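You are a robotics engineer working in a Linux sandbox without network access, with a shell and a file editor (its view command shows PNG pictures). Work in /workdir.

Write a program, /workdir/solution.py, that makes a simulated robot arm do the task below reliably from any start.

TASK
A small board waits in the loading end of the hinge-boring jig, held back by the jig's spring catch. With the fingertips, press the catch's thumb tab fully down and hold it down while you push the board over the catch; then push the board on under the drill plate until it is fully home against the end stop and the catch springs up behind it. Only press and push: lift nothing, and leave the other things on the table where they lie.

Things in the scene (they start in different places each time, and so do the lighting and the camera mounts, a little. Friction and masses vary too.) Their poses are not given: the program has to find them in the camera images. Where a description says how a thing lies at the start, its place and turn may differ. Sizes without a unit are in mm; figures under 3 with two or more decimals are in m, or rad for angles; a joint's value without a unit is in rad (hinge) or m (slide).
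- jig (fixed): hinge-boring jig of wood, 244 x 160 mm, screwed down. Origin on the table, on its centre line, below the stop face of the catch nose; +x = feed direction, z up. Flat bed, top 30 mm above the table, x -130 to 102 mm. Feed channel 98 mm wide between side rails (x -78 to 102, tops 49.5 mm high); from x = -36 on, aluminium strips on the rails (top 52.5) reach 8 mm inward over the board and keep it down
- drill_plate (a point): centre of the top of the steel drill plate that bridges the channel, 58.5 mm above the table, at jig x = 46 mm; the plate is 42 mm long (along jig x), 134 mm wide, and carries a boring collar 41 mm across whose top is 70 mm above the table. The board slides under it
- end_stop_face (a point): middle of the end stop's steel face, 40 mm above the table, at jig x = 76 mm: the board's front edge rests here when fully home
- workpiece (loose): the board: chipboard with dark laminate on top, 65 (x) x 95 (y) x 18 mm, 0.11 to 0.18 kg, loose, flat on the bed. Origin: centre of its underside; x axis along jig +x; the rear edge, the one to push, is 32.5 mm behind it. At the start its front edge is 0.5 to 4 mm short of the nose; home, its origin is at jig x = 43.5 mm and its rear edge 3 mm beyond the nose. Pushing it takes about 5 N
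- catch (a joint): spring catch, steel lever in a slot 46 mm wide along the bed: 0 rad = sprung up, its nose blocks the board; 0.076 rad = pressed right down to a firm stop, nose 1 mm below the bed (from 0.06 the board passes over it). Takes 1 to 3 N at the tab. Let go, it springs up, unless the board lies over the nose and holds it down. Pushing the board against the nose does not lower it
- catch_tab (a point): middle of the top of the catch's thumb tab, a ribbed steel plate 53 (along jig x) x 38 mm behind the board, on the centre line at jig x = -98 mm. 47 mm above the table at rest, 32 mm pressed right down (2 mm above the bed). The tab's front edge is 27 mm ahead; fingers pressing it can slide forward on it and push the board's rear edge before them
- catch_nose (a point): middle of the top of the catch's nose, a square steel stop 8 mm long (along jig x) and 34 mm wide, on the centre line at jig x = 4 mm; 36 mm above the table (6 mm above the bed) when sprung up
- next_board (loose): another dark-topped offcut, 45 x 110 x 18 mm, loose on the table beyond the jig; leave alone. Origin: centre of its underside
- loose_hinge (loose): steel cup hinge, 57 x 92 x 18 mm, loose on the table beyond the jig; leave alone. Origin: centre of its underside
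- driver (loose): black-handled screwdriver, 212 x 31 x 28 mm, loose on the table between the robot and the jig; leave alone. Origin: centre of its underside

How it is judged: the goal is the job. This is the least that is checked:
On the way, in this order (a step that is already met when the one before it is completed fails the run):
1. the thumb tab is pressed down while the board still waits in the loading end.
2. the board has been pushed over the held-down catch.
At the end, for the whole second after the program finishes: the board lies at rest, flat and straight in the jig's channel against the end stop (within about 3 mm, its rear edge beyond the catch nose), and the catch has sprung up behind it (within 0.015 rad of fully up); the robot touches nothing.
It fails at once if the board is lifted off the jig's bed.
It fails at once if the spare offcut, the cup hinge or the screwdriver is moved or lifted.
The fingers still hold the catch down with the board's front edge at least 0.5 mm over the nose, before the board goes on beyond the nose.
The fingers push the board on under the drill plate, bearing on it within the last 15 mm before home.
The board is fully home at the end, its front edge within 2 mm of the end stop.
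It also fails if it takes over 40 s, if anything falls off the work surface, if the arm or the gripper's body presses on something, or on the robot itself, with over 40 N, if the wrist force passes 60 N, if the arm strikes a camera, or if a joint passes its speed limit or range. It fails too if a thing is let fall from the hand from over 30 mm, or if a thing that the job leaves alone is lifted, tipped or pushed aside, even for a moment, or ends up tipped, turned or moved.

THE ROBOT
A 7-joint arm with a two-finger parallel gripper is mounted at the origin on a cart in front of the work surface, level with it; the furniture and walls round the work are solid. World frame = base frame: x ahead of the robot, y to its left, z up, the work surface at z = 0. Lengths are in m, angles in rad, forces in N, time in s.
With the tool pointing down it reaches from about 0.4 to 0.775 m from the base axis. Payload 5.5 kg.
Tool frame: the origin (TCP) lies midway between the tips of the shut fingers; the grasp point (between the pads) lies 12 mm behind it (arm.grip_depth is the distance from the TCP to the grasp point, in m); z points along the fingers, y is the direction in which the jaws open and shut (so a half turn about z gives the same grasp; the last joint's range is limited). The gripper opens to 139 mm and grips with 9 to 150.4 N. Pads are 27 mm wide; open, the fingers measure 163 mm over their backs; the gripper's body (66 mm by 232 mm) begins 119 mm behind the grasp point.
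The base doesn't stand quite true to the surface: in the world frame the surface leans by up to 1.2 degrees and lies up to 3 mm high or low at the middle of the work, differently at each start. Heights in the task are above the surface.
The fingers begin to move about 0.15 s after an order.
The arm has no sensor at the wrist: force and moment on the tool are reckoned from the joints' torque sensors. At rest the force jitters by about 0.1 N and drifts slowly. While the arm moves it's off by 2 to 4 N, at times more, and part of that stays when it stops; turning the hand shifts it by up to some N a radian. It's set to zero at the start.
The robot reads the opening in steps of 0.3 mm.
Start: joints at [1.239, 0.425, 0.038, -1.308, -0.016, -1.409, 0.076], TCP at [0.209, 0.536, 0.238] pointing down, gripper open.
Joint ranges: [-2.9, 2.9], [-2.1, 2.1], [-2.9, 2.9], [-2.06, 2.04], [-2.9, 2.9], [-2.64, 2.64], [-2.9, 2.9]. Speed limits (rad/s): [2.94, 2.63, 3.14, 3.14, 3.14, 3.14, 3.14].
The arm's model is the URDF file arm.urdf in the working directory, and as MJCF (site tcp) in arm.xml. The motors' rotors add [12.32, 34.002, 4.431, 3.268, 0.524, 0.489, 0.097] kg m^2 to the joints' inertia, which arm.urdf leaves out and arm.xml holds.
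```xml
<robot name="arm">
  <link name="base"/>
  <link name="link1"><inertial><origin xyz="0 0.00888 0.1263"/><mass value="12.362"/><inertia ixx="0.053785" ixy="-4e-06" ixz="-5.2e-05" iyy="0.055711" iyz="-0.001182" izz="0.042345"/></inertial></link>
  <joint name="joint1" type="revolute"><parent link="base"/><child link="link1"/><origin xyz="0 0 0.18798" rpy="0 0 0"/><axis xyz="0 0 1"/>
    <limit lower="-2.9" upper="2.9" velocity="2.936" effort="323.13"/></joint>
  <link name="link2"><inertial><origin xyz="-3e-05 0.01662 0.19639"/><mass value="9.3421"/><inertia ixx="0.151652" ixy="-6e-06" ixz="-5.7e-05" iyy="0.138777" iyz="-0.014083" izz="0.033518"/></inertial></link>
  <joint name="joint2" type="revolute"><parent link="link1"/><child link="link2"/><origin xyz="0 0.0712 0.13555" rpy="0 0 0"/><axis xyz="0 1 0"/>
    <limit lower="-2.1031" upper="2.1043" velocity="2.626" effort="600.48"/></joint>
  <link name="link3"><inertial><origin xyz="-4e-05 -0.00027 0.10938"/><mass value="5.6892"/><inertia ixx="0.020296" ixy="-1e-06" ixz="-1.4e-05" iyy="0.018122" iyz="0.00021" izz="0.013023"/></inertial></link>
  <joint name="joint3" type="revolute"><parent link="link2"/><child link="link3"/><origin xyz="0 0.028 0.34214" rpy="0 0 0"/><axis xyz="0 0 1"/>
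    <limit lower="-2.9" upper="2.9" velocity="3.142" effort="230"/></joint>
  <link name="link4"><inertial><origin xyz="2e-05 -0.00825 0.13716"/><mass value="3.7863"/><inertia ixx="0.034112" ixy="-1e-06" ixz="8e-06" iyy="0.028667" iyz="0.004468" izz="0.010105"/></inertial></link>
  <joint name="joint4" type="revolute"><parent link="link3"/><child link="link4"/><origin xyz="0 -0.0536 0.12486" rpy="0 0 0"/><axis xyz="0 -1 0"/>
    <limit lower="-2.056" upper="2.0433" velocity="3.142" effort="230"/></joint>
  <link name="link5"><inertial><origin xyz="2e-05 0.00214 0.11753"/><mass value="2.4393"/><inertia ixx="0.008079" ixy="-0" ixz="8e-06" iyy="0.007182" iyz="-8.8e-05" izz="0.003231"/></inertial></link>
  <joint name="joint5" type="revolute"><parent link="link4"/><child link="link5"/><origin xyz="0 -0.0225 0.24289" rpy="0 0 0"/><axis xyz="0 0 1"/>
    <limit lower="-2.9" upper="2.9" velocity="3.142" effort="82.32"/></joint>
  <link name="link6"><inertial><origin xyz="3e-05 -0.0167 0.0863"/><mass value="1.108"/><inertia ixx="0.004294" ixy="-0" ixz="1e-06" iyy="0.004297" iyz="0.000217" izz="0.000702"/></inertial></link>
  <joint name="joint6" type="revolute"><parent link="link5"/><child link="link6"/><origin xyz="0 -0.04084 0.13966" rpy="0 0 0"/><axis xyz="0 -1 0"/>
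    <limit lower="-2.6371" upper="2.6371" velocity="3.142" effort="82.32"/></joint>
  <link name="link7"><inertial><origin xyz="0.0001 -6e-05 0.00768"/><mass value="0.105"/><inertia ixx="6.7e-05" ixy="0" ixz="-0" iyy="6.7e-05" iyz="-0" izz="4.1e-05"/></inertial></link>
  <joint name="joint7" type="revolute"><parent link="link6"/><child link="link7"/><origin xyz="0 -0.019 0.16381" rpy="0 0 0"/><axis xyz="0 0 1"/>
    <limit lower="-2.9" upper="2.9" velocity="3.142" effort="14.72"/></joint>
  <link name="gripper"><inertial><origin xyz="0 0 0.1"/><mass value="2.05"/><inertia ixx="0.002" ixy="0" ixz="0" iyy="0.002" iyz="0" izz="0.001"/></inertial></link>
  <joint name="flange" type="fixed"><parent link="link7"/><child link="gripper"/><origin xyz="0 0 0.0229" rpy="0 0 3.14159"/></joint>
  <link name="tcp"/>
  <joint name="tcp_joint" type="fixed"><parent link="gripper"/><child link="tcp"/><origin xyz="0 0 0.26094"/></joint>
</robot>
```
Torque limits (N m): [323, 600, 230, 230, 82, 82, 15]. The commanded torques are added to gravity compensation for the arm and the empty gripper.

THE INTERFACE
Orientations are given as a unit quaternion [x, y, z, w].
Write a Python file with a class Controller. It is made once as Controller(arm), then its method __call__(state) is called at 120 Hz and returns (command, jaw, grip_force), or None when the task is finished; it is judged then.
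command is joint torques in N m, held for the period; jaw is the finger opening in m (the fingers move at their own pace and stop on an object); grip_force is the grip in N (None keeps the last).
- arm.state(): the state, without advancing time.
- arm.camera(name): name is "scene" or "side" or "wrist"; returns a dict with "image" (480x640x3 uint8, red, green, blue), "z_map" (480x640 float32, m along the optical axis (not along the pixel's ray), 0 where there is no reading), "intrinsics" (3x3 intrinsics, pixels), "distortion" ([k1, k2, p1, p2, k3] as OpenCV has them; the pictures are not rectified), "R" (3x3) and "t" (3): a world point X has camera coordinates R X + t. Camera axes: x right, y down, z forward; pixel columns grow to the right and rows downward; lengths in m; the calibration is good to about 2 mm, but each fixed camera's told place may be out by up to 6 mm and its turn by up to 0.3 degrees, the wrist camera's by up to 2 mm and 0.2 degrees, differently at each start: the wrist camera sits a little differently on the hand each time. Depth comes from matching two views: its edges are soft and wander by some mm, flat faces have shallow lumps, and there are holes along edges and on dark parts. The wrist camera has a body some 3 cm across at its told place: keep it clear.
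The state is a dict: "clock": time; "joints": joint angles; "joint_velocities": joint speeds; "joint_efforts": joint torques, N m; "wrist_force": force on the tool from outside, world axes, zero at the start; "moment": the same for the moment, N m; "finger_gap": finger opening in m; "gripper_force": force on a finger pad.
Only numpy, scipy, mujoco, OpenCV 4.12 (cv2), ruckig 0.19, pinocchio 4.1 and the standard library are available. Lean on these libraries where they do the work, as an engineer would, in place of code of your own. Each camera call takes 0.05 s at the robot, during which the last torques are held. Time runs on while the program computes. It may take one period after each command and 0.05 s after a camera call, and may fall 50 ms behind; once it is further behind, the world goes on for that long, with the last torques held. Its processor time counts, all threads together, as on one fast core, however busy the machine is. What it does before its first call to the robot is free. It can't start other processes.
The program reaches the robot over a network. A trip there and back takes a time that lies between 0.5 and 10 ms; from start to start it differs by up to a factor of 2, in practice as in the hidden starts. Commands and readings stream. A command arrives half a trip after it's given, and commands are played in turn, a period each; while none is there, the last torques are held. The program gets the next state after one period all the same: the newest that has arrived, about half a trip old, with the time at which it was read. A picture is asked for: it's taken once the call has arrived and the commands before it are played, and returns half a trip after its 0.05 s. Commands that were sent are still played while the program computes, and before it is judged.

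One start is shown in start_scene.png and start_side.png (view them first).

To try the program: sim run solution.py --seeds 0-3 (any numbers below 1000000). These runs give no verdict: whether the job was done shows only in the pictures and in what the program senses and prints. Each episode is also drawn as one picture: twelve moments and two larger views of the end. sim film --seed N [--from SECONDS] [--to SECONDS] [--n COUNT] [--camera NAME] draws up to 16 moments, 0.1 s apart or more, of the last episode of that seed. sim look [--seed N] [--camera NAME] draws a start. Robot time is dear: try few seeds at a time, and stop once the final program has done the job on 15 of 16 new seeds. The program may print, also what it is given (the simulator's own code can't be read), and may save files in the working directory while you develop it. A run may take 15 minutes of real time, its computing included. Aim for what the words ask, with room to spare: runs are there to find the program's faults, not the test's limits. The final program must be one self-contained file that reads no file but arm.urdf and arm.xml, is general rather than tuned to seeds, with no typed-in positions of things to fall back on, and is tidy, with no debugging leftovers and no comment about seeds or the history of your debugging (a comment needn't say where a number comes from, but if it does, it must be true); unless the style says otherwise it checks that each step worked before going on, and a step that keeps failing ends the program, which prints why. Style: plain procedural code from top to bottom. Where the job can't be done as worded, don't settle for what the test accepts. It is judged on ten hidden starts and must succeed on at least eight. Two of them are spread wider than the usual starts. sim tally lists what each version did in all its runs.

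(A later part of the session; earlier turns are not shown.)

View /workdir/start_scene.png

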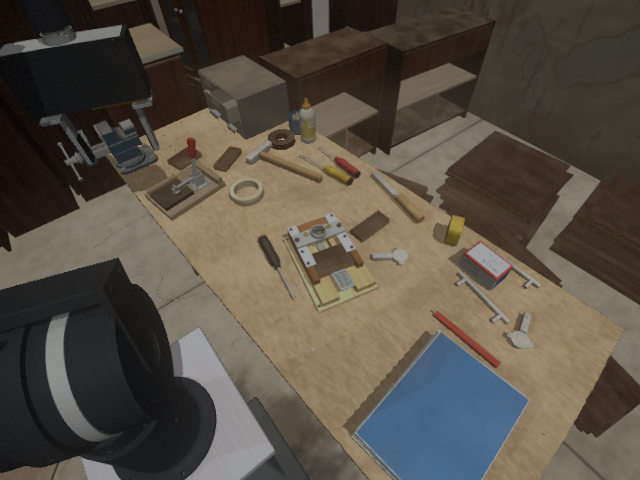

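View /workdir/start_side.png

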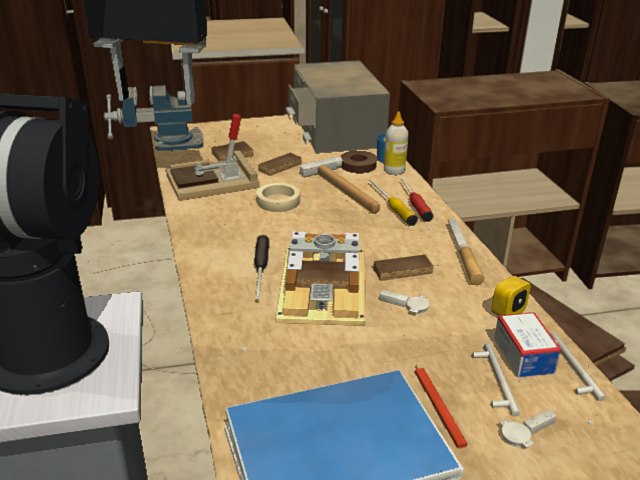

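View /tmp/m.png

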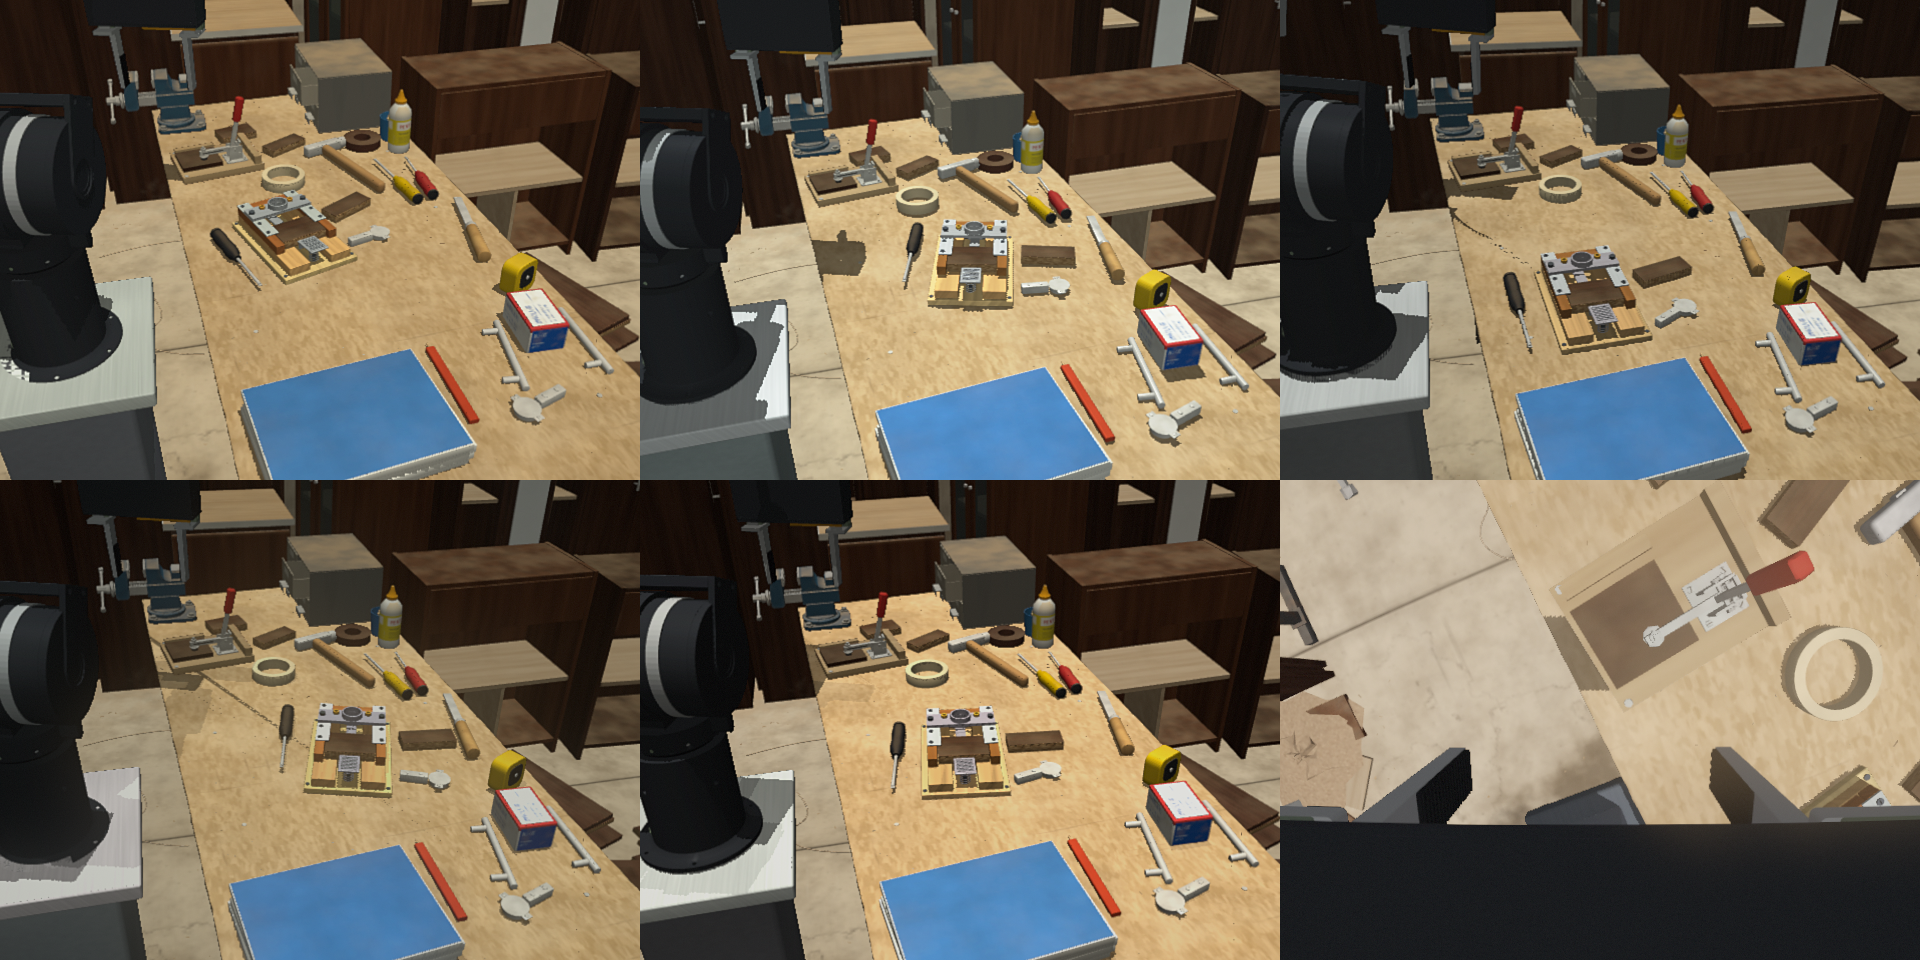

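```bash
cd /workdir; mkdir -p data; cat > grab.py <<'E'
import numpy as np, pickle, os
class Controller:
    def __init__(s, arm): s.arm=arm; s.n=0
    def __call__(s, st):
        s.n+=1
        if s.n<3: return np.zeros(7),0.139,None
        d={n:s.arm.camera(n) for n in ('scene','side','wrist')}; d['state']=st
        print(st, s.arm.state(), [a for a in dir(s.arm) if a[0]!='_'])
        pickle.dump(d,open(f'/workdir/data/g{len(os.listdir("/workdir/data"))}.pkl','wb'))
        return None
E
sim run grab.py --seeds 1; sim run grab.py --seeds 3; ls data
```

```text
seed 1: ran (1.49 s)
  peaks (forces smoothed over 0.04 s; joint_speed as a share of its limit): {'wrist_N': 0.04, 'joint_speed': 0.0}
  printed:
    {'clock': 0.0167, 'joints': array([ 1.23861279,  0.42539273,  0.03767734, -1.30897689, -0.01552422,
           -1.40880523,  0.07640131]), 'joint_velocities': array([ 0.00140108, -0.000659  , -0.00021099, -0.00155547, -0.00156292,
           -0.0005497 , -0.00154261]), 'joint_efforts': array([-1.05855274e+00, -6.12264758e+01, -3.45552064e+00,  2.57198053e+01,
           -1.92650677e+00,  2.58754836e-02,  6.45518694e-03]), 'wrist_force': array([ 0.05404768, -0.24923189, -0.02670957]), 'moment': array([ 0.00273421, -0.00276787, -0.0022703 ]), 'gripper_force': 0.0, 'finger_gap': 0.138684} {'clock': 0.1917, 'joints': array([ 1.23860938,  0.42539675,  0.03768048, -1.30897606, -0.01552798,
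           -1.40880569,  0.0764049 ]), 'joint_velocities': array([-0.00099203, -0.00270729, -0.00110622,  0.00136372,  0.00266155,
            0.00245012,  0.00019313]), 'joint_efforts': array([-1.08832258e+00, -6.12434582e+01, -3.47421970e+00,  2.56997162e+01,
           -1.93046952e+00,  1.75176956e-02,  1.92476088e-02]), 'wrist_force': array([ 0.03693346, -0.02110741, -0.04825122]), 'moment': array([ 0.00420547,  0.0007992 , -0.00305611]), 'gripper_force': 0.0, 'finger_gap': 0.138684} ['MotionError', 'camera', 'grip_depth', 'state']
seed 1 drawn, picture: /workdir/pics/film_1_1.png
1 run
seed 3: ran (1.5 s)
  peaks (forces smoothed over 0.04 s; joint_speed as a share of its limit): {'wrist_N': 0.07, 'joint_speed': 0.0}
  printed:
    {'clock': 0.0167, 'joints': array([ 1.23859037,  0.42540257,  0.03766143, -1.30897209, -0.01555208,
           -1.40879107,  0.07639723]), 'joint_velocities': array([ 0.00067706, -0.00037884, -0.00157553,  0.00178806, -0.00210248,
           -0.00232441, -0.00210552]), 'joint_efforts': array([ 1.21753551e+00, -6.24712842e+01, -2.69847260e+00,  2.55021232e+01,
           -1.70800588e+00, -9.26943782e-02,  5.08073551e-04]), 'wrist_force': array([ 0.05934302, -0.11753342, -0.02424909]), 'moment': array([-0.0010409 ,  0.00807268,  0.00145103]), 'gripper_force': 0.0, 'finger_gap': 0.138684} {'clock': 0.2, 'joints': array([ 1.23858536,  0.42540469,  0.03766212, -1.3089762 , -0.01555767,
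           -1.40879714,  0.07639982]), 'joint_velocities': array([-3.18639885e-04, -2.84485050e-04,  1.04201704e-03,  6.92547118e-04,
            2.24449949e-03,  7.62277635e-05, -1.80806453e-04]), 'joint_efforts': array([ 1.18275270e+00, -6.24638643e+01, -2.72129991e+00,  2.55119863e+01,
           -1.70413541e+00, -7.69047657e-02,  4.46160014e-03]), 'wrist_force': array([ 0.00044118, -0.12726488,  0.0602558 ]), 'moment': array([-0.00306474,  0.0015229 , -0.00129376]), 'gripper_force': 0.0, 'finger_gap': 0.138684} ['MotionError', 'camera', 'grip_depth', 'state']
seed 3 drawn, picture: /workdir/pics/film_2_3.png
1 run
g0.pkl
g1.pkl
```

```bash
cd /workdir; cat > /tmp/a.py <<'E'
import pickle,numpy as np,cv2,mujoco
np.set_printoptions(precision=4,suppress=True)
def cloud(c):
    v,u=np.nonzero(c['z_map']>0)
    n=cv2.undistortPoints(np.c_[u,v].astype(float)[:,None],np.array(c['intrinsics']),np.array(c['distortion']))[:,0]
    P=np.c_[n,np.ones(len(n))]*c['z_map'][v,u][:,None]
    return (P-c['t'])@c['R'],c['image'][v,u]
rows=[]
for g in (0,1):
    d=pickle.load(open(f'data/g{g}.pkl','rb'));r=[]
    for n in ('scene','side','wrist'):
        c=d[n];print(n,c['intrinsics'].ravel(),c['distortion'],-c['R'].T@c['t'])
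        if n=='wrist':continue
        P,C=cloud(c);o=np.argsort(P[:,2]);P=P[o];C=C[o]
        i=((P[:,0]-.1)/.004).astype(int);j=((.6-P[:,1])/.004).astype(int);k=(i>=0)&(i<220)&(j>=0)&(j<280)&(P[:,2]<.2)
        H=np.zeros((280,220),np.uint8);H[j[k],i[k]]=np.clip((P[k,2]+.02)*2550,1,255);I=np.zeros((280,220,3),np.uint8);I[j[k],i[k]]=C[k,::-1]
        h=cv2.applyColorMap(H,cv2.COLORMAP_TURBO);h[H==0]=0
        r+=[h,I]
    rows.append(np.hstack(r))
    m=mujoco.MjModel.from_xml_path('arm.xml');D=mujoco.MjData(m);D.qpos[:]=d['state']['joints'];mujoco.mj_forward(m,D)
    R=D.site_xmat[0].reshape(3,3);print(R,R.T@(-c['R'].T@c['t']-D.site_xpos[0]),R.T@c['R'].T,sep='\n')
cv2.imwrite('/tmp/m.png',cv2.resize(np.vstack(rows),None,fx=2,fy=2,interpolation=0))
E
python /tmp/a.py
```

View /tmp/m.png

```text
scene [342.2749   0.     327.9638   0.     342.2749 239.1209   0.       0.
   1.    ] [-0.0383  0.      0.      0.      0.    ] [ 0.2035 -0.3067  0.7274]
side [695.9588   0.     323.1506   0.     695.9588 247.4271   0.       0.
   1.    ] [0.027 0.    0.    0.    0.   ] [ 0.2566 -0.9749  0.7792]
wrist [436.4276   0.     325.8725   0.     436.4276 244.1779   0.       0.
   1.    ] [-0.0838  0.      0.      0.      0.    ] [0.2455 0.6096 0.4791]
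[[ 0.3632  0.9317 -0.0006]
 [ 0.9317 -0.3632 -0.0012]
 [-0.0013 -0.0001 -1.    ]]
[ 0.0822  0.0074 -0.2414]
[[-0.0016 -0.9738 -0.2272]
 [ 1.     -0.0017  0.    ]
 [-0.0004 -0.2272  0.9738]]
scene [342.2749   0.     327.9638   0.     342.2749 239.1209   0.       0.
   1.    ] [-0.0383  0.      0.      0.      0.    ] [ 0.1658 -0.3187  0.7214]
side [695.9588   0.     323.1506   0.     695.9588 247.4271   0.       0.
   1.    ] [0.027 0.    0.    0.    0.   ] [ 0.2107 -0.9876  0.752 ]
wrist [436.4276   0.     325.8725   0.     436.4276 244.1779   0.       0.
   1.    ] [-0.0838  0.      0.      0.      0.    ] [0.2456 0.6096 0.4791]
[[ 0.3633  0.9317 -0.0006]
 [ 0.9317 -0.3633 -0.0012]
 [-0.0013 -0.0001 -1.    ]]
[ 0.0822  0.0074 -0.2414]
[[-0.0016 -0.9738 -0.2272]
 [ 1.     -0.0017  0.    ]
 [-0.0004 -0.2272  0.9738]]
```

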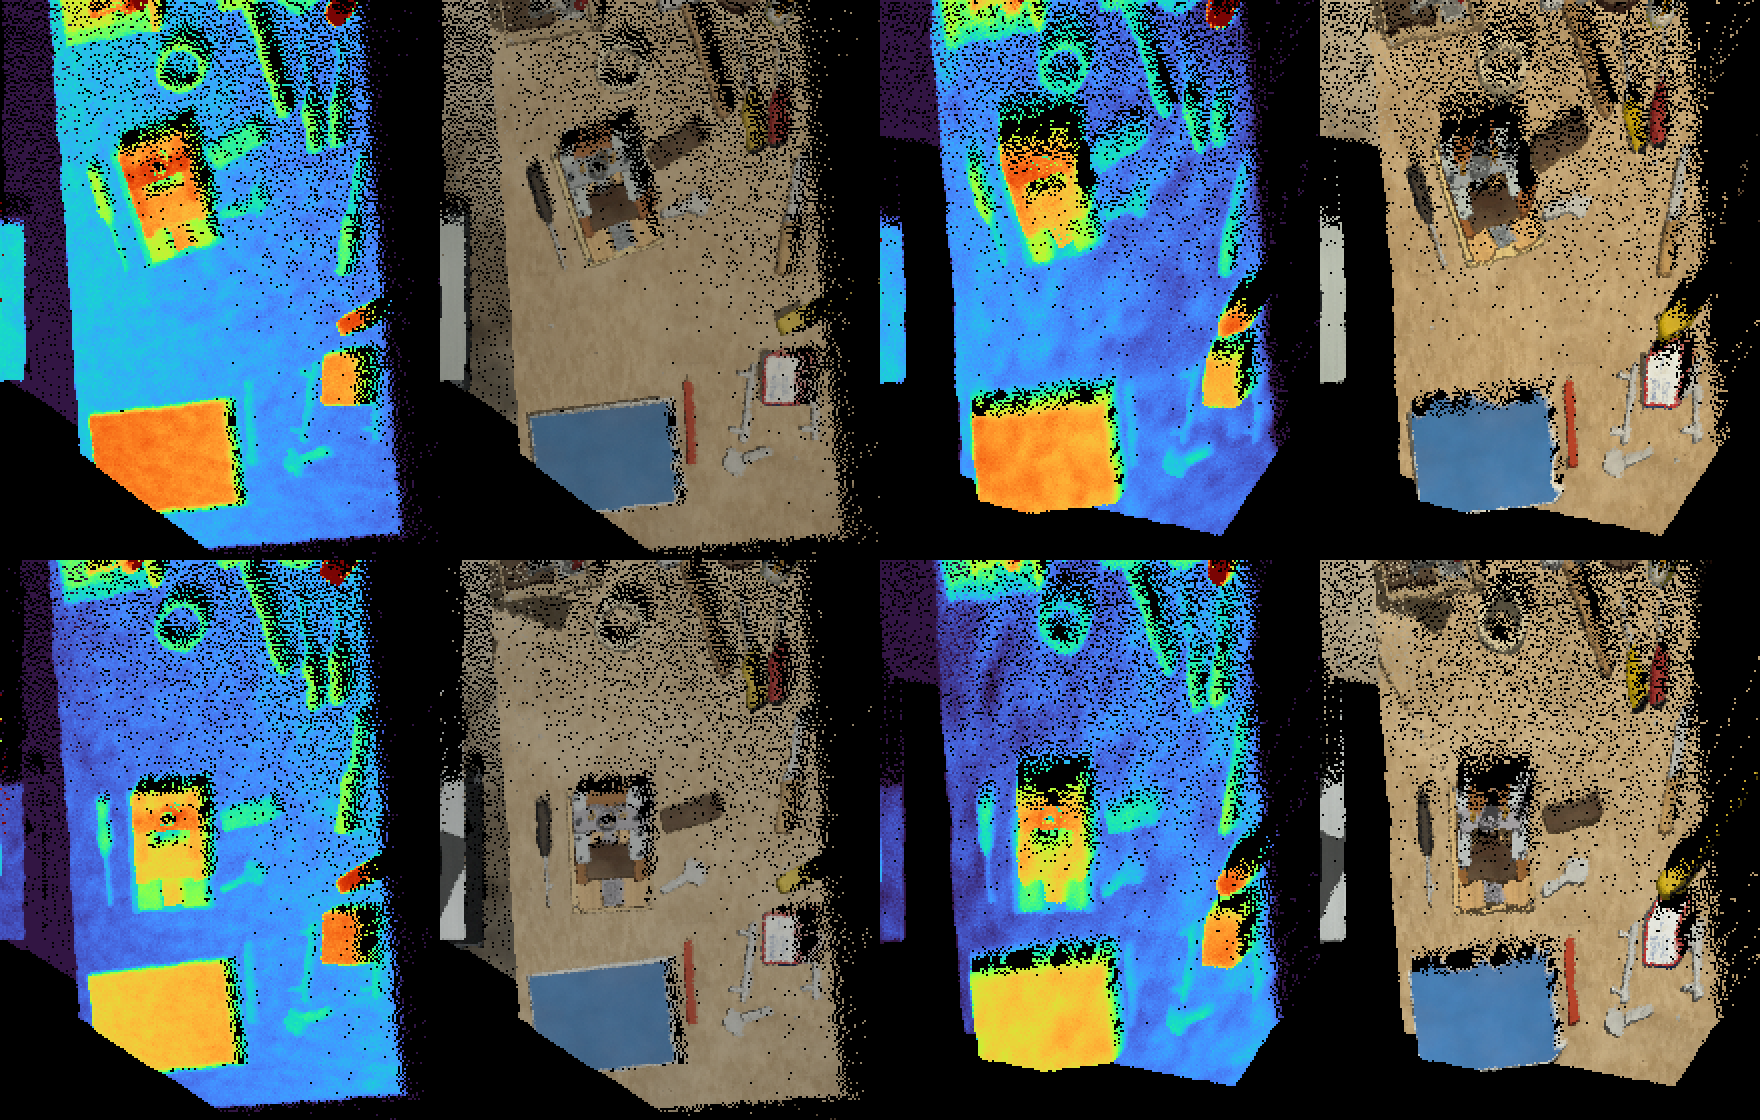

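```bash
cd /workdir; cat > base.py <<'E'
from types import SimpleNamespace

import cv2
import mujoco
import numpy as np
from scipy import ndimage, optimize
from scipy.spatial.transform import Rotation

cv2.setNumThreads(1)
DT = 1 / 120
MM = 1e-3
OPEN, SHUT = 0.139, 0.0
GRIP = 40.0
KP, KD, KI = 320.0, 28.0, 1200.0
TOOL_DOWN = np.diag([1.0, -1.0, -1.0])

JIG_BLOCKS = [
    (-136, 108, 0, 80, 10),
    (-130, 102, 23, 67, 30),
    (-78, 102, 49, 67, 49.5),
    (-36, 102, 41, 67, 52.5),
    (76, 102, 0, 49, 49.5),
    (25, 67, 0, 67, 58.5),
    (-124.5, -71, 0, 19, 47),
    (0, 8, 0, 17, 36),
    (-67, -2, 0, 47.5, 48),
]

def point_cloud(shot, stride=1):
    depth = shot["z_map"]
    rows, cols = (stride * i for i in np.nonzero(depth[::stride, ::stride] > 0))
    pixels = np.c_[cols, rows].astype(float)[:, None]
    rays = cv2.undistortPoints(pixels, np.asarray(shot["intrinsics"]), np.asarray(shot["distortion"]))[:, 0]
    return (np.c_[rays, np.ones(len(rays))] * depth[rows, cols, None] - shot["t"]) @ shot["R"]

def fit_table(points):
    reach = np.hypot(points[:, 0], points[:, 1])
    points = points[(reach > 0.3) & (reach < 0.9) & (abs(points[:, 2]) < 0.03)]
    design = np.c_[points[:, :2], np.ones(len(points))]
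    plane = np.array([0, 0, np.median(points[:, 2])])
    for band in (15, 10, 6, 4, 3, 2):
        near = abs(design @ plane - points[:, 2]) < band * MM
        plane = np.linalg.lstsq(design[near], points[near, 2], rcond=None)[0]
    return plane

def jig_height(x, y):
    height = np.zeros(x.shape, np.float32)
    for x0, x1, y0, y1, top in JIG_BLOCKS:
        inside = (x >= x0) & (x <= x1) & (abs(y) >= y0) & (abs(y) <= y1)
        height[inside] = np.maximum(height[inside], top)
    return height

def frame_on_table(plane, x, y, yaw):
    up = np.array([-plane[0], -plane[1], 1.0])
    up /= np.linalg.norm(up)
    left = np.cross(up, [np.cos(yaw), np.sin(yaw), 0])
    left /= np.linalg.norm(left)
    return SimpleNamespace(origin=np.array([x, y, plane @ [x, y, 1]]), axes=np.c_[np.cross(left, up), left, up])

def search_jig(shot):
    points = point_cloud(shot)
    plane = fit_table(points)
    height = (points[:, 2] - points[:, :2] @ plane[:2] - plane[2]) / MM
    cell, corner, shape, half = 5 * MM, np.array([0.1, -0.7]), (170, 280), 34
    index = np.round((points[:, :2] - corner) / cell).astype(int)
    keep = ((index >= 0) & (index < shape)).all(1) & (height > -15) & (height < 150)
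    flat = np.ravel_multi_index(index[keep].T, shape)
    count = np.bincount(flat, minlength=np.prod(shape)).reshape(shape)
    total = np.bincount(flat, height[keep], np.prod(shape)).reshape(shape)
    seen = (count > 0).astype(np.float32)
    relief = (total / np.maximum(count, 1)).astype(np.float32)
    u, v = np.mgrid[-half:half + 1, -half:half + 1] * cell / MM
    best = (np.inf,)
    for yaw in np.radians(np.arange(0, 360, 5)):
        x, y = u * np.cos(yaw) + v * np.sin(yaw), v * np.cos(yaw) - u * np.sin(yaw)
        model = cv2.GaussianBlur(jig_height(x, y), (0, 0), 0.8)
        mask = ((x > -155) & (x < 125) & (abs(y) < 95)).astype(np.float32)
        n, hh, hm, mm = (cv2.matchTemplate(a, b * mask, cv2.TM_CCORR) for a, b in
                         ((seen, mask), (relief ** 2, mask), (relief, model), (seen, model ** 2)))
        cost = np.where(n > 0.55 * mask.sum(), (hh - 2 * hm + mm) / np.maximum(n, 1), np.inf)
        spot = np.unravel_index(cost.argmin(), cost.shape)
        best = min(best, (cost[spot], *(corner + (np.array(spot) + half) * cell), yaw))
    return frame_on_table(plane, *best[1:]), np.sqrt(best[0])

def kinematics(bot, joints):
    bot.data.qpos[:] = joints
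    mujoco.mj_kinematics(bot.model, bot.data)
    mujoco.mj_comPos(bot.model, bot.data)
    jacobian = np.zeros((6, 7))
    mujoco.mj_jacSite(bot.model, bot.data, jacobian[:3], jacobian[3:], 0)
    return bot.data.site_xpos[0].copy(), bot.data.site_xmat[0].reshape(3, 3).copy(), jacobian
E
cat base.py > ex1.py; cat >> ex1.py <<'E'
import pickle, os
LOG=[]
def servo(bot, place, turn):
    q = bot.q_ref.copy()
    for _ in range(2):
        p, r, jac = kinematics(bot, q)
        error = np.r_[place - p, Rotation.from_matrix(turn @ r.T).as_rotvec()]
        q += jac.T @ np.linalg.solve(jac @ jac.T + 1e-5 * np.eye(6), error)
    v = (q - bot.q_ref) / DT
    a = (v - bot.v_ref) / DT
    e = bot.q_ref - bot.state["joints"]; ev = bot.v_ref - bot.state["joint_velocities"]
    bot.q_ref, bot.v_ref, bot.place, bot.turn = q, v, place, turn
    bot.integral += e * DT
    bot.data.qpos[:] = bot.state["joints"]; bot.data.qvel[:] = v
    bot.data.qacc[:] = a + KP * e + KD * ev + KI * bot.integral
    mujoco.mj_inverse(bot.model, bot.data)
    tau = bot.data.qfrc_inverse.copy()
    LOG.append(dict(bot.state, tau=tau, qr=q, vr=v, ar=a, e=e, ref=place, p=kinematics(bot, bot.state['joints'])[0]))
    return tau, bot.jaw, GRIP
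def move(bot, place, turn, T):
    p0, r0 = bot.place, bot.turn
    w = Rotation.from_matrix(turn @ r0.T).as_rotvec()
    n = int(T / DT)
    for t in np.arange(1, n + 1) / n:
        s = t**3 * (10 - 15*t + 6*t*t)
        yield servo(bot, p0 + s * (place - p0), Rotation.from_rotvec(s * w).as_matrix() @ r0)
def hold(bot, T):
    yield from move(bot, bot.place, bot.turn, T)
def job(bot):
    S={'scene':bot.arm.camera('scene')}
    jig, rms = search_jig(S['scene']); print(jig, rms, bot.arm.state()['clock'])
    bot.q_ref = np.array(bot.state['joints']); bot.place, bot.turn, _ = kinematics(bot, bot.q_ref)
    W = lambda *p: jig.origin + jig.axes @ p * MM
    R = jig.axes @ TOOL_DOWN
    yield from move(bot, W(-120,0,230), R, 2.5)
    yield from move(bot, W(-120,0,100), R, 1.2)
    yield from hold(bot, .7)
    S['w1']=bot.arm.camera('wrist')
    bot.jaw=SHUT
    yield from move(bot, W(-95,0,90), R, 1.5)
    yield from hold(bot, .5)
    S['w2']=bot.arm.camera('wrist');S['scene2']=bot.arm.camera('scene');S['side2']=bot.arm.camera('side')
    yield from move(bot, W(-40,0,90), R, 2.5)
    yield from hold(bot, .3)
    pickle.dump((S,LOG,jig),open(f'/workdir/data/e{len(os.listdir("/workdir/data"))}.pkl','wb'))
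class Controller:
    def __init__(self, arm):
        model = mujoco.MjModel.from_xml_path("arm.xml")
        model.opt.gravity[:] = 0
        model.opt.disableflags |= mujoco.mjtDisableBit.mjDSBL_CONSTRAINT
        self.bot = SimpleNamespace(arm=arm, model=model, data=mujoco.MjData(model), jaw=OPEN, v_ref=np.zeros(7), integral=np.zeros(7))
        self.steps = job(self.bot)
    def __call__(self, state):
        self.bot.state = state
        return next(self.steps, None)
E
python -c "
from base import *
import pickle,time
for g in (0,1):
  d=pickle.load(open(f'data/g{g}.pkl','rb'))
  for n in ('scene','side'):
    t=time.time();j,r=search_jig(d[n]);print(j.origin,j.axes[:,0],r,time.time()-t)
" && sim run ex1.py --seeds 1
```

```text
[0.43       0.225      0.00333656] [-0.34190747  0.93970415  0.00744232] 8.028278 0.3340470790863037
[ 0.435       0.22       -0.00246375] [-0.34192882  0.93970799  0.0057939 ] 10.337652 0.3178532123565674
[ 0.44        0.035      -0.00552808] [-8.71705934e-02  9.96193146e-01  7.08945090e-04] 7.8889112 0.31625866889953613
[ 0.445       0.04       -0.00885168] [-5.78831667e-05  9.99997046e-01  2.43002729e-03] 9.058979 0.3178746700286865
seed 1: ran (11.14 s, 0.35 s of it while the program computed)
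  peaks (forces smoothed over 0.04 s; joint_speed as a share of its limit): {'wrist_N': 1.44, 'joint_speed': 0.44}
  printed:
    namespace(origin=array([0.43      , 0.225     , 0.00342741]), axes=array([[-0.34190271, -0.9395899 ,  0.01653359],
           [ 0.93970366, -0.34198276, -0.0021963 ],
           [ 0.00771782,  0.01478575,  0.9998609 ]])) 7.816212 0.4083
seed 1 drawn, picture: /workdir/pics/film_3_1.png
1 run
```

```bash
cd /workdir; cat > /tmp/b.py <<'E'
import sys;sys.path.insert(0,'/workdir')
from base import *
import pickle
np.set_printoptions(precision=2,suppress=True,linewidth=200)
S,L,jig=pickle.load(open('data/e2.pkl','rb'))
for l in L[::24]: print(l['clock'],(l['p']-l['ref']+0)*1e3,l['e']*1e3,l['tau'],l['wrist_force'])
r=[]
for n in('w1','w2'):
    c=S[n];P=(point_cloud(c)-jig.origin)@jig.axes/MM
    H=np.zeros((480,640),np.uint8);H[c['z_map']>0]=np.clip((P[:,2]+10)*2.5,1,255);h=cv2.applyColorMap(H,cv2.COLORMAP_TURBO);h[H==0]=0
    r.append(np.hstack([c['image'][...,::-1],h]))
r.append(np.hstack([S['scene2']['image'][...,::-1],cv2.resize(S['side2']['image'][90:300,170:450,::-1],(640,480),interpolation=2)]))
cv2.imwrite('/tmp/m.png',np.vstack(r))
E
python /tmp/b.py
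```

View /tmp/m.png

```text
0.0 [-0.  0.  0.] [0. 0. 0. 0. 0. 0. 0.] [ 0.62 -0.   -0.32 -0.25 -0.02 -0.05 -0.  ] [0. 0. 0.]
0.6083 [-0.74  0.96  0.26] [-0.89 -0.97 -0.97 -2.2   0.58  1.55 -5.63] [-10.8  -27.29  -5.26  -5.93  -0.11   0.43  -0.42] [-0.04  0.7  -0.43]
0.8083 [-0.26 -1.18  0.53] [-0.59 -0.52 -1.04 -1.67  3.89  6.26 -5.3 ] [-12.97 -26.94  -5.12  -6.01   1.09   1.6   -0.43] [-0.98  1.81 -0.37]
1.0083 [-0.58  0.35  0.25] [-0.3  -0.16 -0.37 -0.51  2.37  2.73 -2.62] [-15.14 -25.75  -5.18  -5.19   0.74   1.39  -0.49] [-1.02  1.98  0.59]
1.2083 [-1.28  1.7   0.1 ] [-0.23  0.02 -0.1  -0.06  0.7   0.79 -1.8 ] [-15.1  -10.12  -5.08  -4.13   0.78   1.32  -0.52] [0.28 2.38 0.66]
1.4083 [-1.62  2.38  0.07] [-0.17  0.2  -0.07  0.17  0.2   0.08 -1.45] [-15.1    0.51  -4.44  -2.53   0.86   1.33  -0.52] [0.86 1.55 0.27]
1.6083 [-1.7   2.57  0.  ] [-0.07  0.15  0.02  0.28  0.08 -0.14 -0.96] [-11.49   9.76  -3.46  -0.99   0.95   1.36  -0.48] [ 2.06  2.74 -0.49]
1.8083 [-1.58  2.42  0.  ] [ 0.09  0.17  0.16  0.32  0.03 -0.24 -0.24] [-6.91 12.04 -1.63 -0.61  1.11  1.43 -0.39] [ 0.79  2.87 -0.73]
2.0083 [-2.15  1.62 -0.81] [ 0.15  1.58 -0.1   4.25  0.2  -2.73  0.6 ] [-0.75 25.98 -0.68  5.91  1.23  0.78 -0.3 ] [2.43 2.88 0.16]
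2.2083 [ 1.69  2.69 -0.64] [ 0.22  0.53  0.08  2.39 -0.06 -9.38  1.32] [ 4.6  13.46 -0.61  3.01  1.25 -1.96 -0.21] [ 3.19  2.87 -0.67]
2.4083 [ 1.83  1.75 -0.26] [ 0.3   0.1   0.05  0.77 -0.15 -6.73  1.72] [ 7.86  4.24 -1.18  2.4   1.29 -1.53 -0.15] [ 2.73  4.71 -0.61]
2.6083 [ 0.44  0.6  -0.09] [ 0.18 -0.07  0.03  0.13 -0.12 -1.85  1.68] [ 5.57  4.44 -1.71  2.06  1.22 -1.41 -0.14] [ 2.25  4.21 -0.8 ]
2.8083 [0.14 0.2  0.03] [-0.03  0.04 -0.01 -0.07 -0.16 -0.36  1.18] [-0.58  9.1  -2.66  2.49  1.03 -1.41 -0.19] [ 1.97  4.72 -0.9 ]
3.0083 [0.01 0.11 0.7 ] [ 0.02  0.1  -0.15 -1.33 -0.02  1.58  0.76] [-2.67 20.96 -3.72 -5.93  1.14 -0.19 -0.24] [ 1.46  5.19 -0.5 ]
3.2083 [-3.36 -0.99  2.47] [ 1.67 -0.   -0.49 -4.06 -0.74 12.92 -0.38] [ 7.2  26.72 -3.02 -7.5   1.09  2.58 -0.26] [2.64 3.8  1.31]
3.4083 [-1.53 -0.51  2.13] [ 0.86  0.07 -0.24 -1.38 -0.29  5.49  0.04] [ 3.94 25.46 -2.48 -4.68  1.08  1.93 -0.25] [2.32 4.29 1.48]
3.6083 [-0.45 -0.25  1.63] [ 0.2  -0.09  0.01 -0.21  0.07  1.42 -0.01] [ 3.57 10.41 -2.77 -1.47  0.95  1.4  -0.25] [ 3.43  4.57 -0.96]
3.8083 [-0.11 -0.13  0.8 ] [-0.3  -0.23  0.38  0.18  0.05 -0.08  0.04] [ 1.91 -8.14 -2.17  0.27  0.79  1.02 -0.24] [ 1.62  5.52 -2.46]
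4.0083 [ 0.13 -0.1   0.14] [-0.97 -0.06  1.04  0.18  0.04 -0.67  0.14] [-2.33 -1.78 -0.37 -1.16  0.89  1.11 -0.23] [ 1.98  4.76 -0.51]
4.2083 [ 0.16 -0.08  0.09] [-1.02  0.04  1.09  0.05  0.02 -0.54  0.09] [-5.62 10.22  0.84 -2.83  0.98  1.44 -0.24] [ 1.88  4.73 -0.1 ]
4.4083 [ 0.22 -0.34  0.08] [-0.48  0.02  1.09  0.05  0.02 -0.54  0.08] [-4.45 10.37  2.   -2.79  1.07  1.35 -0.24] [1.53 4.97 0.05]
4.6083 [ 0.19 -0.25  0.05] [-0.22  0.02  1.08  0.05 -0.53 -0.54  0.09] [-4.   12.73  3.39 -2.89  0.94  1.26 -0.24] [ 1.43  4.95 -0.36]
4.8083 [ 0.15  0.07 -0.02] [-0.07 -0.02  0.43  0.05 -0.63 -0.54  0.08] [-5.09 10.66  3.13 -2.93  0.87  1.21 -0.23] [ 1.47  4.9  -0.15]
5.0667 [ 0.14 -0.17  0.06] [ 0.85  0.07 -0.05 -0.13 -0.6  -0.01  1.05] [ 5.04 14.52  2.77 -3.23  0.92  1.39 -0.15] [1.53 4.56 0.03]
5.2667 [-0.28 -0.54  0.06] [ 1.41  0.01 -0.34 -0.12 -0.51  1.15  6.19] [ 6.19 12.5   3.13 -3.27  0.89  1.52  0.15] [2.08 5.33 0.53]
5.4667 [ 0.01 -0.27  0.1 ] [ 0.43  0.01 -0.11 -0.06 -0.32  0.28  9.15] [ 5.74 11.08  3.13 -2.89  0.84  1.54  0.28] [1.96 4.11 0.89]
5.6667 [ 0.05 -0.22  0.1 ] [ 0.06  0.04 -0.05  0.02 -0.09  0.06  3.1 ] [ 4.5  11.23  3.   -2.98  0.85  1.48  0.24] [1.5  3.8  0.75]
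5.8667 [ 0.04 -0.24  0.06] [ 0.01 -0.02 -0.03  0.06  0.13  0.03  0.7 ] [ 3.98 12.48  2.87 -2.85  0.85  1.41  0.24] [1.91 3.4  0.65]
6.0667 [ 0.09 -0.16  0.07] [-0.04  0.04 -0.01 -0.    0.27 -0.04  0.06] [ 3.88 10.37  2.87 -2.82  0.93  1.39  0.24] [1.6  3.96 0.58]
6.2667 [ 0.05 -0.13  0.01] [-0.01 -0.02  0.    0.    0.33 -0.02 -0.04] [ 4.71 11.44  2.94 -3.07  1.02  1.4   0.24] [0.88 4.05 0.43]
6.4667 [ 0.01 -0.15 -0.03] [ 0.01 -0.07  0.02  0.06  0.34 -0.03 -0.06] [ 4.72 10.09  2.88 -2.72  1.03  1.45  0.25] [0.89 4.06 0.34]
6.6667 [ 0.   -0.12 -0.03] [-0.07 -0.07  0.03  0.05  0.34 -0.03 -0.06] [ 3.72  9.27  3.3  -2.78  1.13  1.48  0.24] [0.97 3.98 0.56]
6.8667 [-0.08  0.11 -0.06] [-0.07 -0.07  0.02  0.06 -0.3  -0.03 -0.06] [ 4.03  9.94  3.03 -2.62  0.9   1.52  0.24] [1.19 4.26 0.35]
7.2333 [-0.03 -0.   -0.07] [ 0.1  -0.12  0.08 -0.   -0.36 -0.01  0.47] [ 6.12  3.8   3.33 -2.74  0.9   1.47  0.28] [1.35 3.86 0.45]
7.4333 [ 0.04  0.1  -0.13] [ 0.04 -0.41 -0.03 -0.32 -0.5   0.11 -0.03] [ 6.32  0.13  3.2  -3.16  0.83  1.49  0.25] [1.19 4.   0.55]
7.6333 [-0.25 -0.07 -0.44] [ 0.05 -1.02  0.11 -0.23 -0.82  0.35 -0.05] [  6.36 -15.05   3.28  -2.9    0.63   1.59   0.26] [1.67 3.85 0.18]
7.8333 [-0.24  0.09 -0.28] [ 0.03 -0.57  0.1  -0.13 -1.34  0.29  0.05] [  5.89 -13.77   3.17  -3.3    0.29   1.44   0.26] [2.1  3.64 0.67]
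8.0333 [-0.02  0.42 -0.15] [-0.04 -0.13  0.09 -0.03 -2.02 -0.41  0.12] [  5.46 -11.1    3.18  -3.03  -0.07   1.41   0.26] [3.06 2.9  1.09]
8.2333 [-0.22  0.57 -0.14] [ 0.05 -0.07  0.15 -0.04 -2.82 -0.13  0.07] [ 5.02 -9.27  3.13 -2.9  -0.65  1.55  0.26] [3.04 4.18 0.45]
8.4333 [-0.37  0.71 -0.13] [ 0.07  0.    0.13 -0.03 -3.29  0.04  0.01] [ 4.75 -7.87  2.73 -3.04 -1.1   1.53  0.25] [2.47 3.74 0.06]
8.6333 [-0.11  0.1  -0.04] [ 0.02  0.02  0.02 -0.01 -1.19  0.08 -0.01] [  4.23 -11.66   2.86  -2.74  -0.94   1.59   0.24] [1.82 4.04 0.84]
8.8333 [ 0.01 -0.14 -0.02] [-0.01  0.    0.02  0.02 -0.25  0.03 -0.1 ] [  3.52 -13.23   2.98  -2.74  -0.93   1.54   0.24] [1.7  3.71 0.75]
9.0333 [-0.02 -0.11 -0.04] [-0.04  0.01 -0.01  0.12 -0.08 -0.06 -0.11] [  3.11 -11.35   3.02  -2.73  -1.     1.52   0.23] [2.15 3.68 0.04]
9.2333 [-0.05 -0.1  -0.06] [-0.01  0.01 -0.03  0.22  0.06 -0.12 -0.1 ] [  3.4  -11.05   3.02  -2.22  -0.95   1.52   0.23] [2.29 3.53 0.58]
9.4333 [-0.08 -0.09 -0.07] [-0.02  0.    0.03  0.26  0.07 -0.14 -0.1 ] [  4.1  -11.32   2.88  -1.88  -0.98   1.52   0.25] [2.23 3.69 0.45]
9.6333 [-0.07 -0.11 -0.07] [ 0.03  0.    0.04  0.26  0.06 -0.14 -0.06] [  5.07 -12.37   3.05  -1.87  -0.93   1.53   0.24] [2.4  3.7  0.33]
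```

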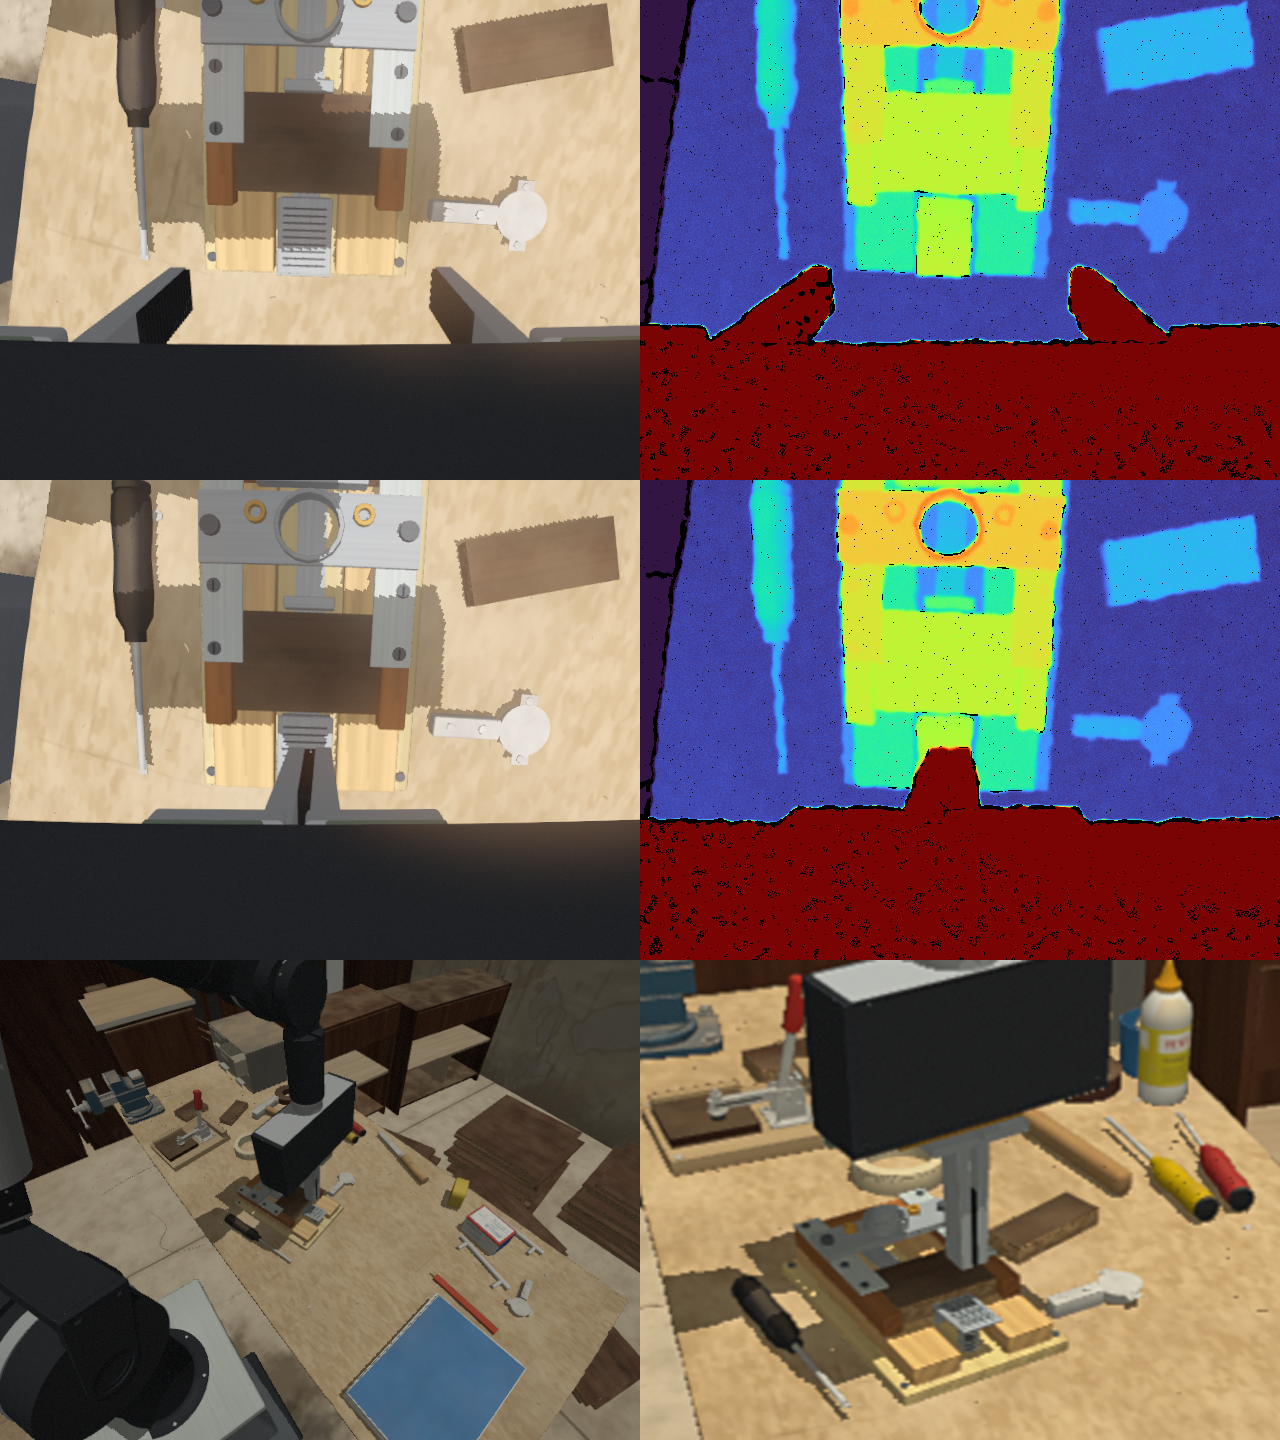

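```bash
cd /workdir; cat >> base.py <<'E'

def in_jig(jig, points):
    return (points - jig.origin) @ jig.axes / MM

def refine_jig(shot, jig):
    points = point_cloud(shot, 2)
    local = in_jig(jig, points)
    clear = (abs(local[:, 1]) > 95) | (local[:, 0] < -150)
    plane = fit_table(points[clear & (abs(local[:, 2]) < 15)])
    points = points[(abs(local[:, 0] + 20) < 130) & (abs(local[:, 1]) < 90) & (local[:, 2] < 72)]
    x, y = np.mgrid[-180:150, -120:120] + 0.5
    model = jig_height(x, y)
    def misfit(pose, surface):
        p = in_jig(frame_on_table(plane, *pose[:2] * MM, np.radians(pose[2])), points)
        return p[:, 2] - ndimage.map_coordinates(surface, (p[:, :2] + [179.5, 119.5]).T, order=1)
    pose = np.r_[jig.origin[:2] / MM, np.degrees(np.arctan2(jig.axes[1, 0], jig.axes[0, 0]))]
    for blur in (5, 1.5):
        fit = optimize.least_squares(misfit, pose, args=(cv2.GaussianBlur(model, (0, 0), blur),), loss="soft_l1", f_scale=2, max_nfev=15, ftol=1e-4)
        pose = fit.x
    return frame_on_table(plane, *pose[:2] * MM, np.radians(pose[2])), np.mean(abs(fit.fun) < 3)
E
cat > /tmp/c.py <<'E'
import sys;sys.path.insert(0,'/workdir')
from base import *
import pickle,time
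from scipy.interpolate import griddata
np.set_printoptions(precision=4,suppress=True,linewidth=200)
S,L,jig0=pickle.load(open('data/e2.pkl','rb'))
r=[]
for n in('w1','w2'):
    c=S[n];t=time.process_time();jig,f=refine_jig(c,jig0);print(jig.origin,jig.axes[:,0],jig.axes[:,2],f,time.process_time()-t)
    P=in_jig(jig,point_cloud(c));P=P[P[:,2]<75]
    x,y=np.mgrid[110:-150:-.3333,95:-95:-.3333]
    H=griddata(P[:,:2],P[:,2],(x,y),'nearest')
    if n=='w2':r.append(cv2.applyColorMap(np.clip(H*3+20,0,255).astype('u1'),cv2.COLORMAP_TURBO))
    r.append(cv2.applyColorMap(np.clip((H-jig_height(x,y))*16+128,0,255).astype('u1'),cv2.COLORMAP_TURBO))
    for nm,b in dict(base=(-120,0,71,77),bed=(-125,-85,28,60),tabr=(-120,-110,0,14),tabf=(-85,-76,0,14),board=(-60,-10,0,35),nose=(2,6,0,13),lever=(12,22,0,6),slot=(12,22,14,20),plate=(28,38,25,45)).items():
        k=(P[:,0]>b[0])&(P[:,0]<b[1])&(abs(P[:,1])>=b[2])&(abs(P[:,1])<b[3]);print(nm,k.sum(),np.median(P[k,2]).round(2),end='; ')
    print()
cv2.imwrite('/tmp/m.png',np.hstack(r))
m=mujoco.MjModel.from_xml_path('arm.xml');bot=SimpleNamespace(model=m,data=mujoco.MjData(m))
l=min(L,key=lambda l:abs(l['clock']-6.95));p,R,_=kinematics(bot,l['joints']);print(l['joints'])
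T=(point_cloud(S['w2'])-p)@R/MM
for z in range(-100,10,10):
    k=(T[:,2]>z)&(T[:,2]<z+10)&(abs(T[:,1])<30)
    if k.any():print(z,k.sum(),np.percentile(T[k,0],[10,50,90]),np.percentile(T[k,1],[1,99]))
q=l['joints'].copy()
for x in (.5,.46,.44,.43,.42,.41,.40):
    for _ in range(20):
        p,r_,J=kinematics(bot,q);q+=.5*np.linalg.pinv(J)@np.r_[[x,0,.03]-p,Rotation.from_matrix(np.array([[0,1,0],[1,0,0],[0,0,-1]])@r_.T).as_rotvec()]
    print(x,q)
E
python /tmp/c.py
```

View /tmp/m.png

```text
[0.4275 0.2202 0.    ] [-0.3063  0.9519  0.0036] [0.017  0.0017 0.9999] 0.7737523105360443 0.43557065100000014
base 1135 13.17; bed 4548 30.27; tabr 562 48.31; tabf 532 45.7; board 8053 48.76; nose 233 36.15; lever 239 21.9; slot 235 12.22; plate 1273 58.67; 
[0.4274 0.2204 0.0001] [-0.3052  0.9523  0.0034] [0.0168 0.0019 0.9999] 0.7452962650940747 0.36424011599999995
base 1034 13.54; bed 4568 30.26; tabr 0 nan; tabf 544 45.61; board 8199 48.78; nose 243 36.22; lever 253 21.95; slot 238 11.94; plate 1127 58.81; 
[ 0.4811  0.4272 -0.172  -1.7425  0.0937 -0.9946 -1.6476]
-100 133 [12.5709 15.4159 18.2217] [-22.521   28.1123]
-90 351 [10.965  13.0263 13.7593] [-16.1407  17.9866]
-80 603 [ 6.627  12.6762 13.2173] [-15.948   11.4787]
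-70 720 [ 6.7372 12.3617 13.2092] [-16.5081  11.346 ]
-60 467 [11.2328 12.6152 13.3576] [-17.2304  11.9437]
-50 389 [11.3506 12.4744 13.1776] [-17.276   11.2417]
-40 328 [11.3128 12.5003 13.1214] [-15.9039  11.4218]
-30 269 [10.9704 12.1873 13.0563] [-18.2552  11.0379]
-20 239 [11.175  12.2661 12.8459] [-15.119    9.0773]
-10 125 [10.2885 11.9511 12.6507] [-16.7732   9.5252]
0 64 [-1.06    9.4119 11.0488] [-21.9546  13.0227]
0.5 [ 0.2528  0.559  -0.2526 -1.7528  0.177  -0.852  -1.6507]
0.46 [ 0.2874  0.5022 -0.2783 -1.8599  0.1846 -0.8045 -1.6575]
0.44 [ 0.3058  0.4738 -0.2913 -1.9118  0.187  -0.7821 -1.6591]
0.43 [ 0.3154  0.4596 -0.2978 -1.9373  0.1879 -0.7712 -1.6594]
0.42 [ 0.3251  0.4454 -0.3044 -1.9627  0.1884 -0.7605 -1.6592]
0.41 [ 0.3352  0.4311 -0.3111 -1.9878  0.1887 -0.7501 -1.6586]
0.4 [ 0.3455  0.4167 -0.3178 -2.0127  0.1887 -0.7398 -1.6576]
numpy/_core/fromnumeric.py:3860: RuntimeWarning: Mean of empty slice.
  return _methods._mean(a, axis=axis, dtype=dtype,
numpy/_core/_methods.py:144: RuntimeWarning: invalid value encountered in scalar divide
  ret = ret.dtype.type(ret / rcount)
```

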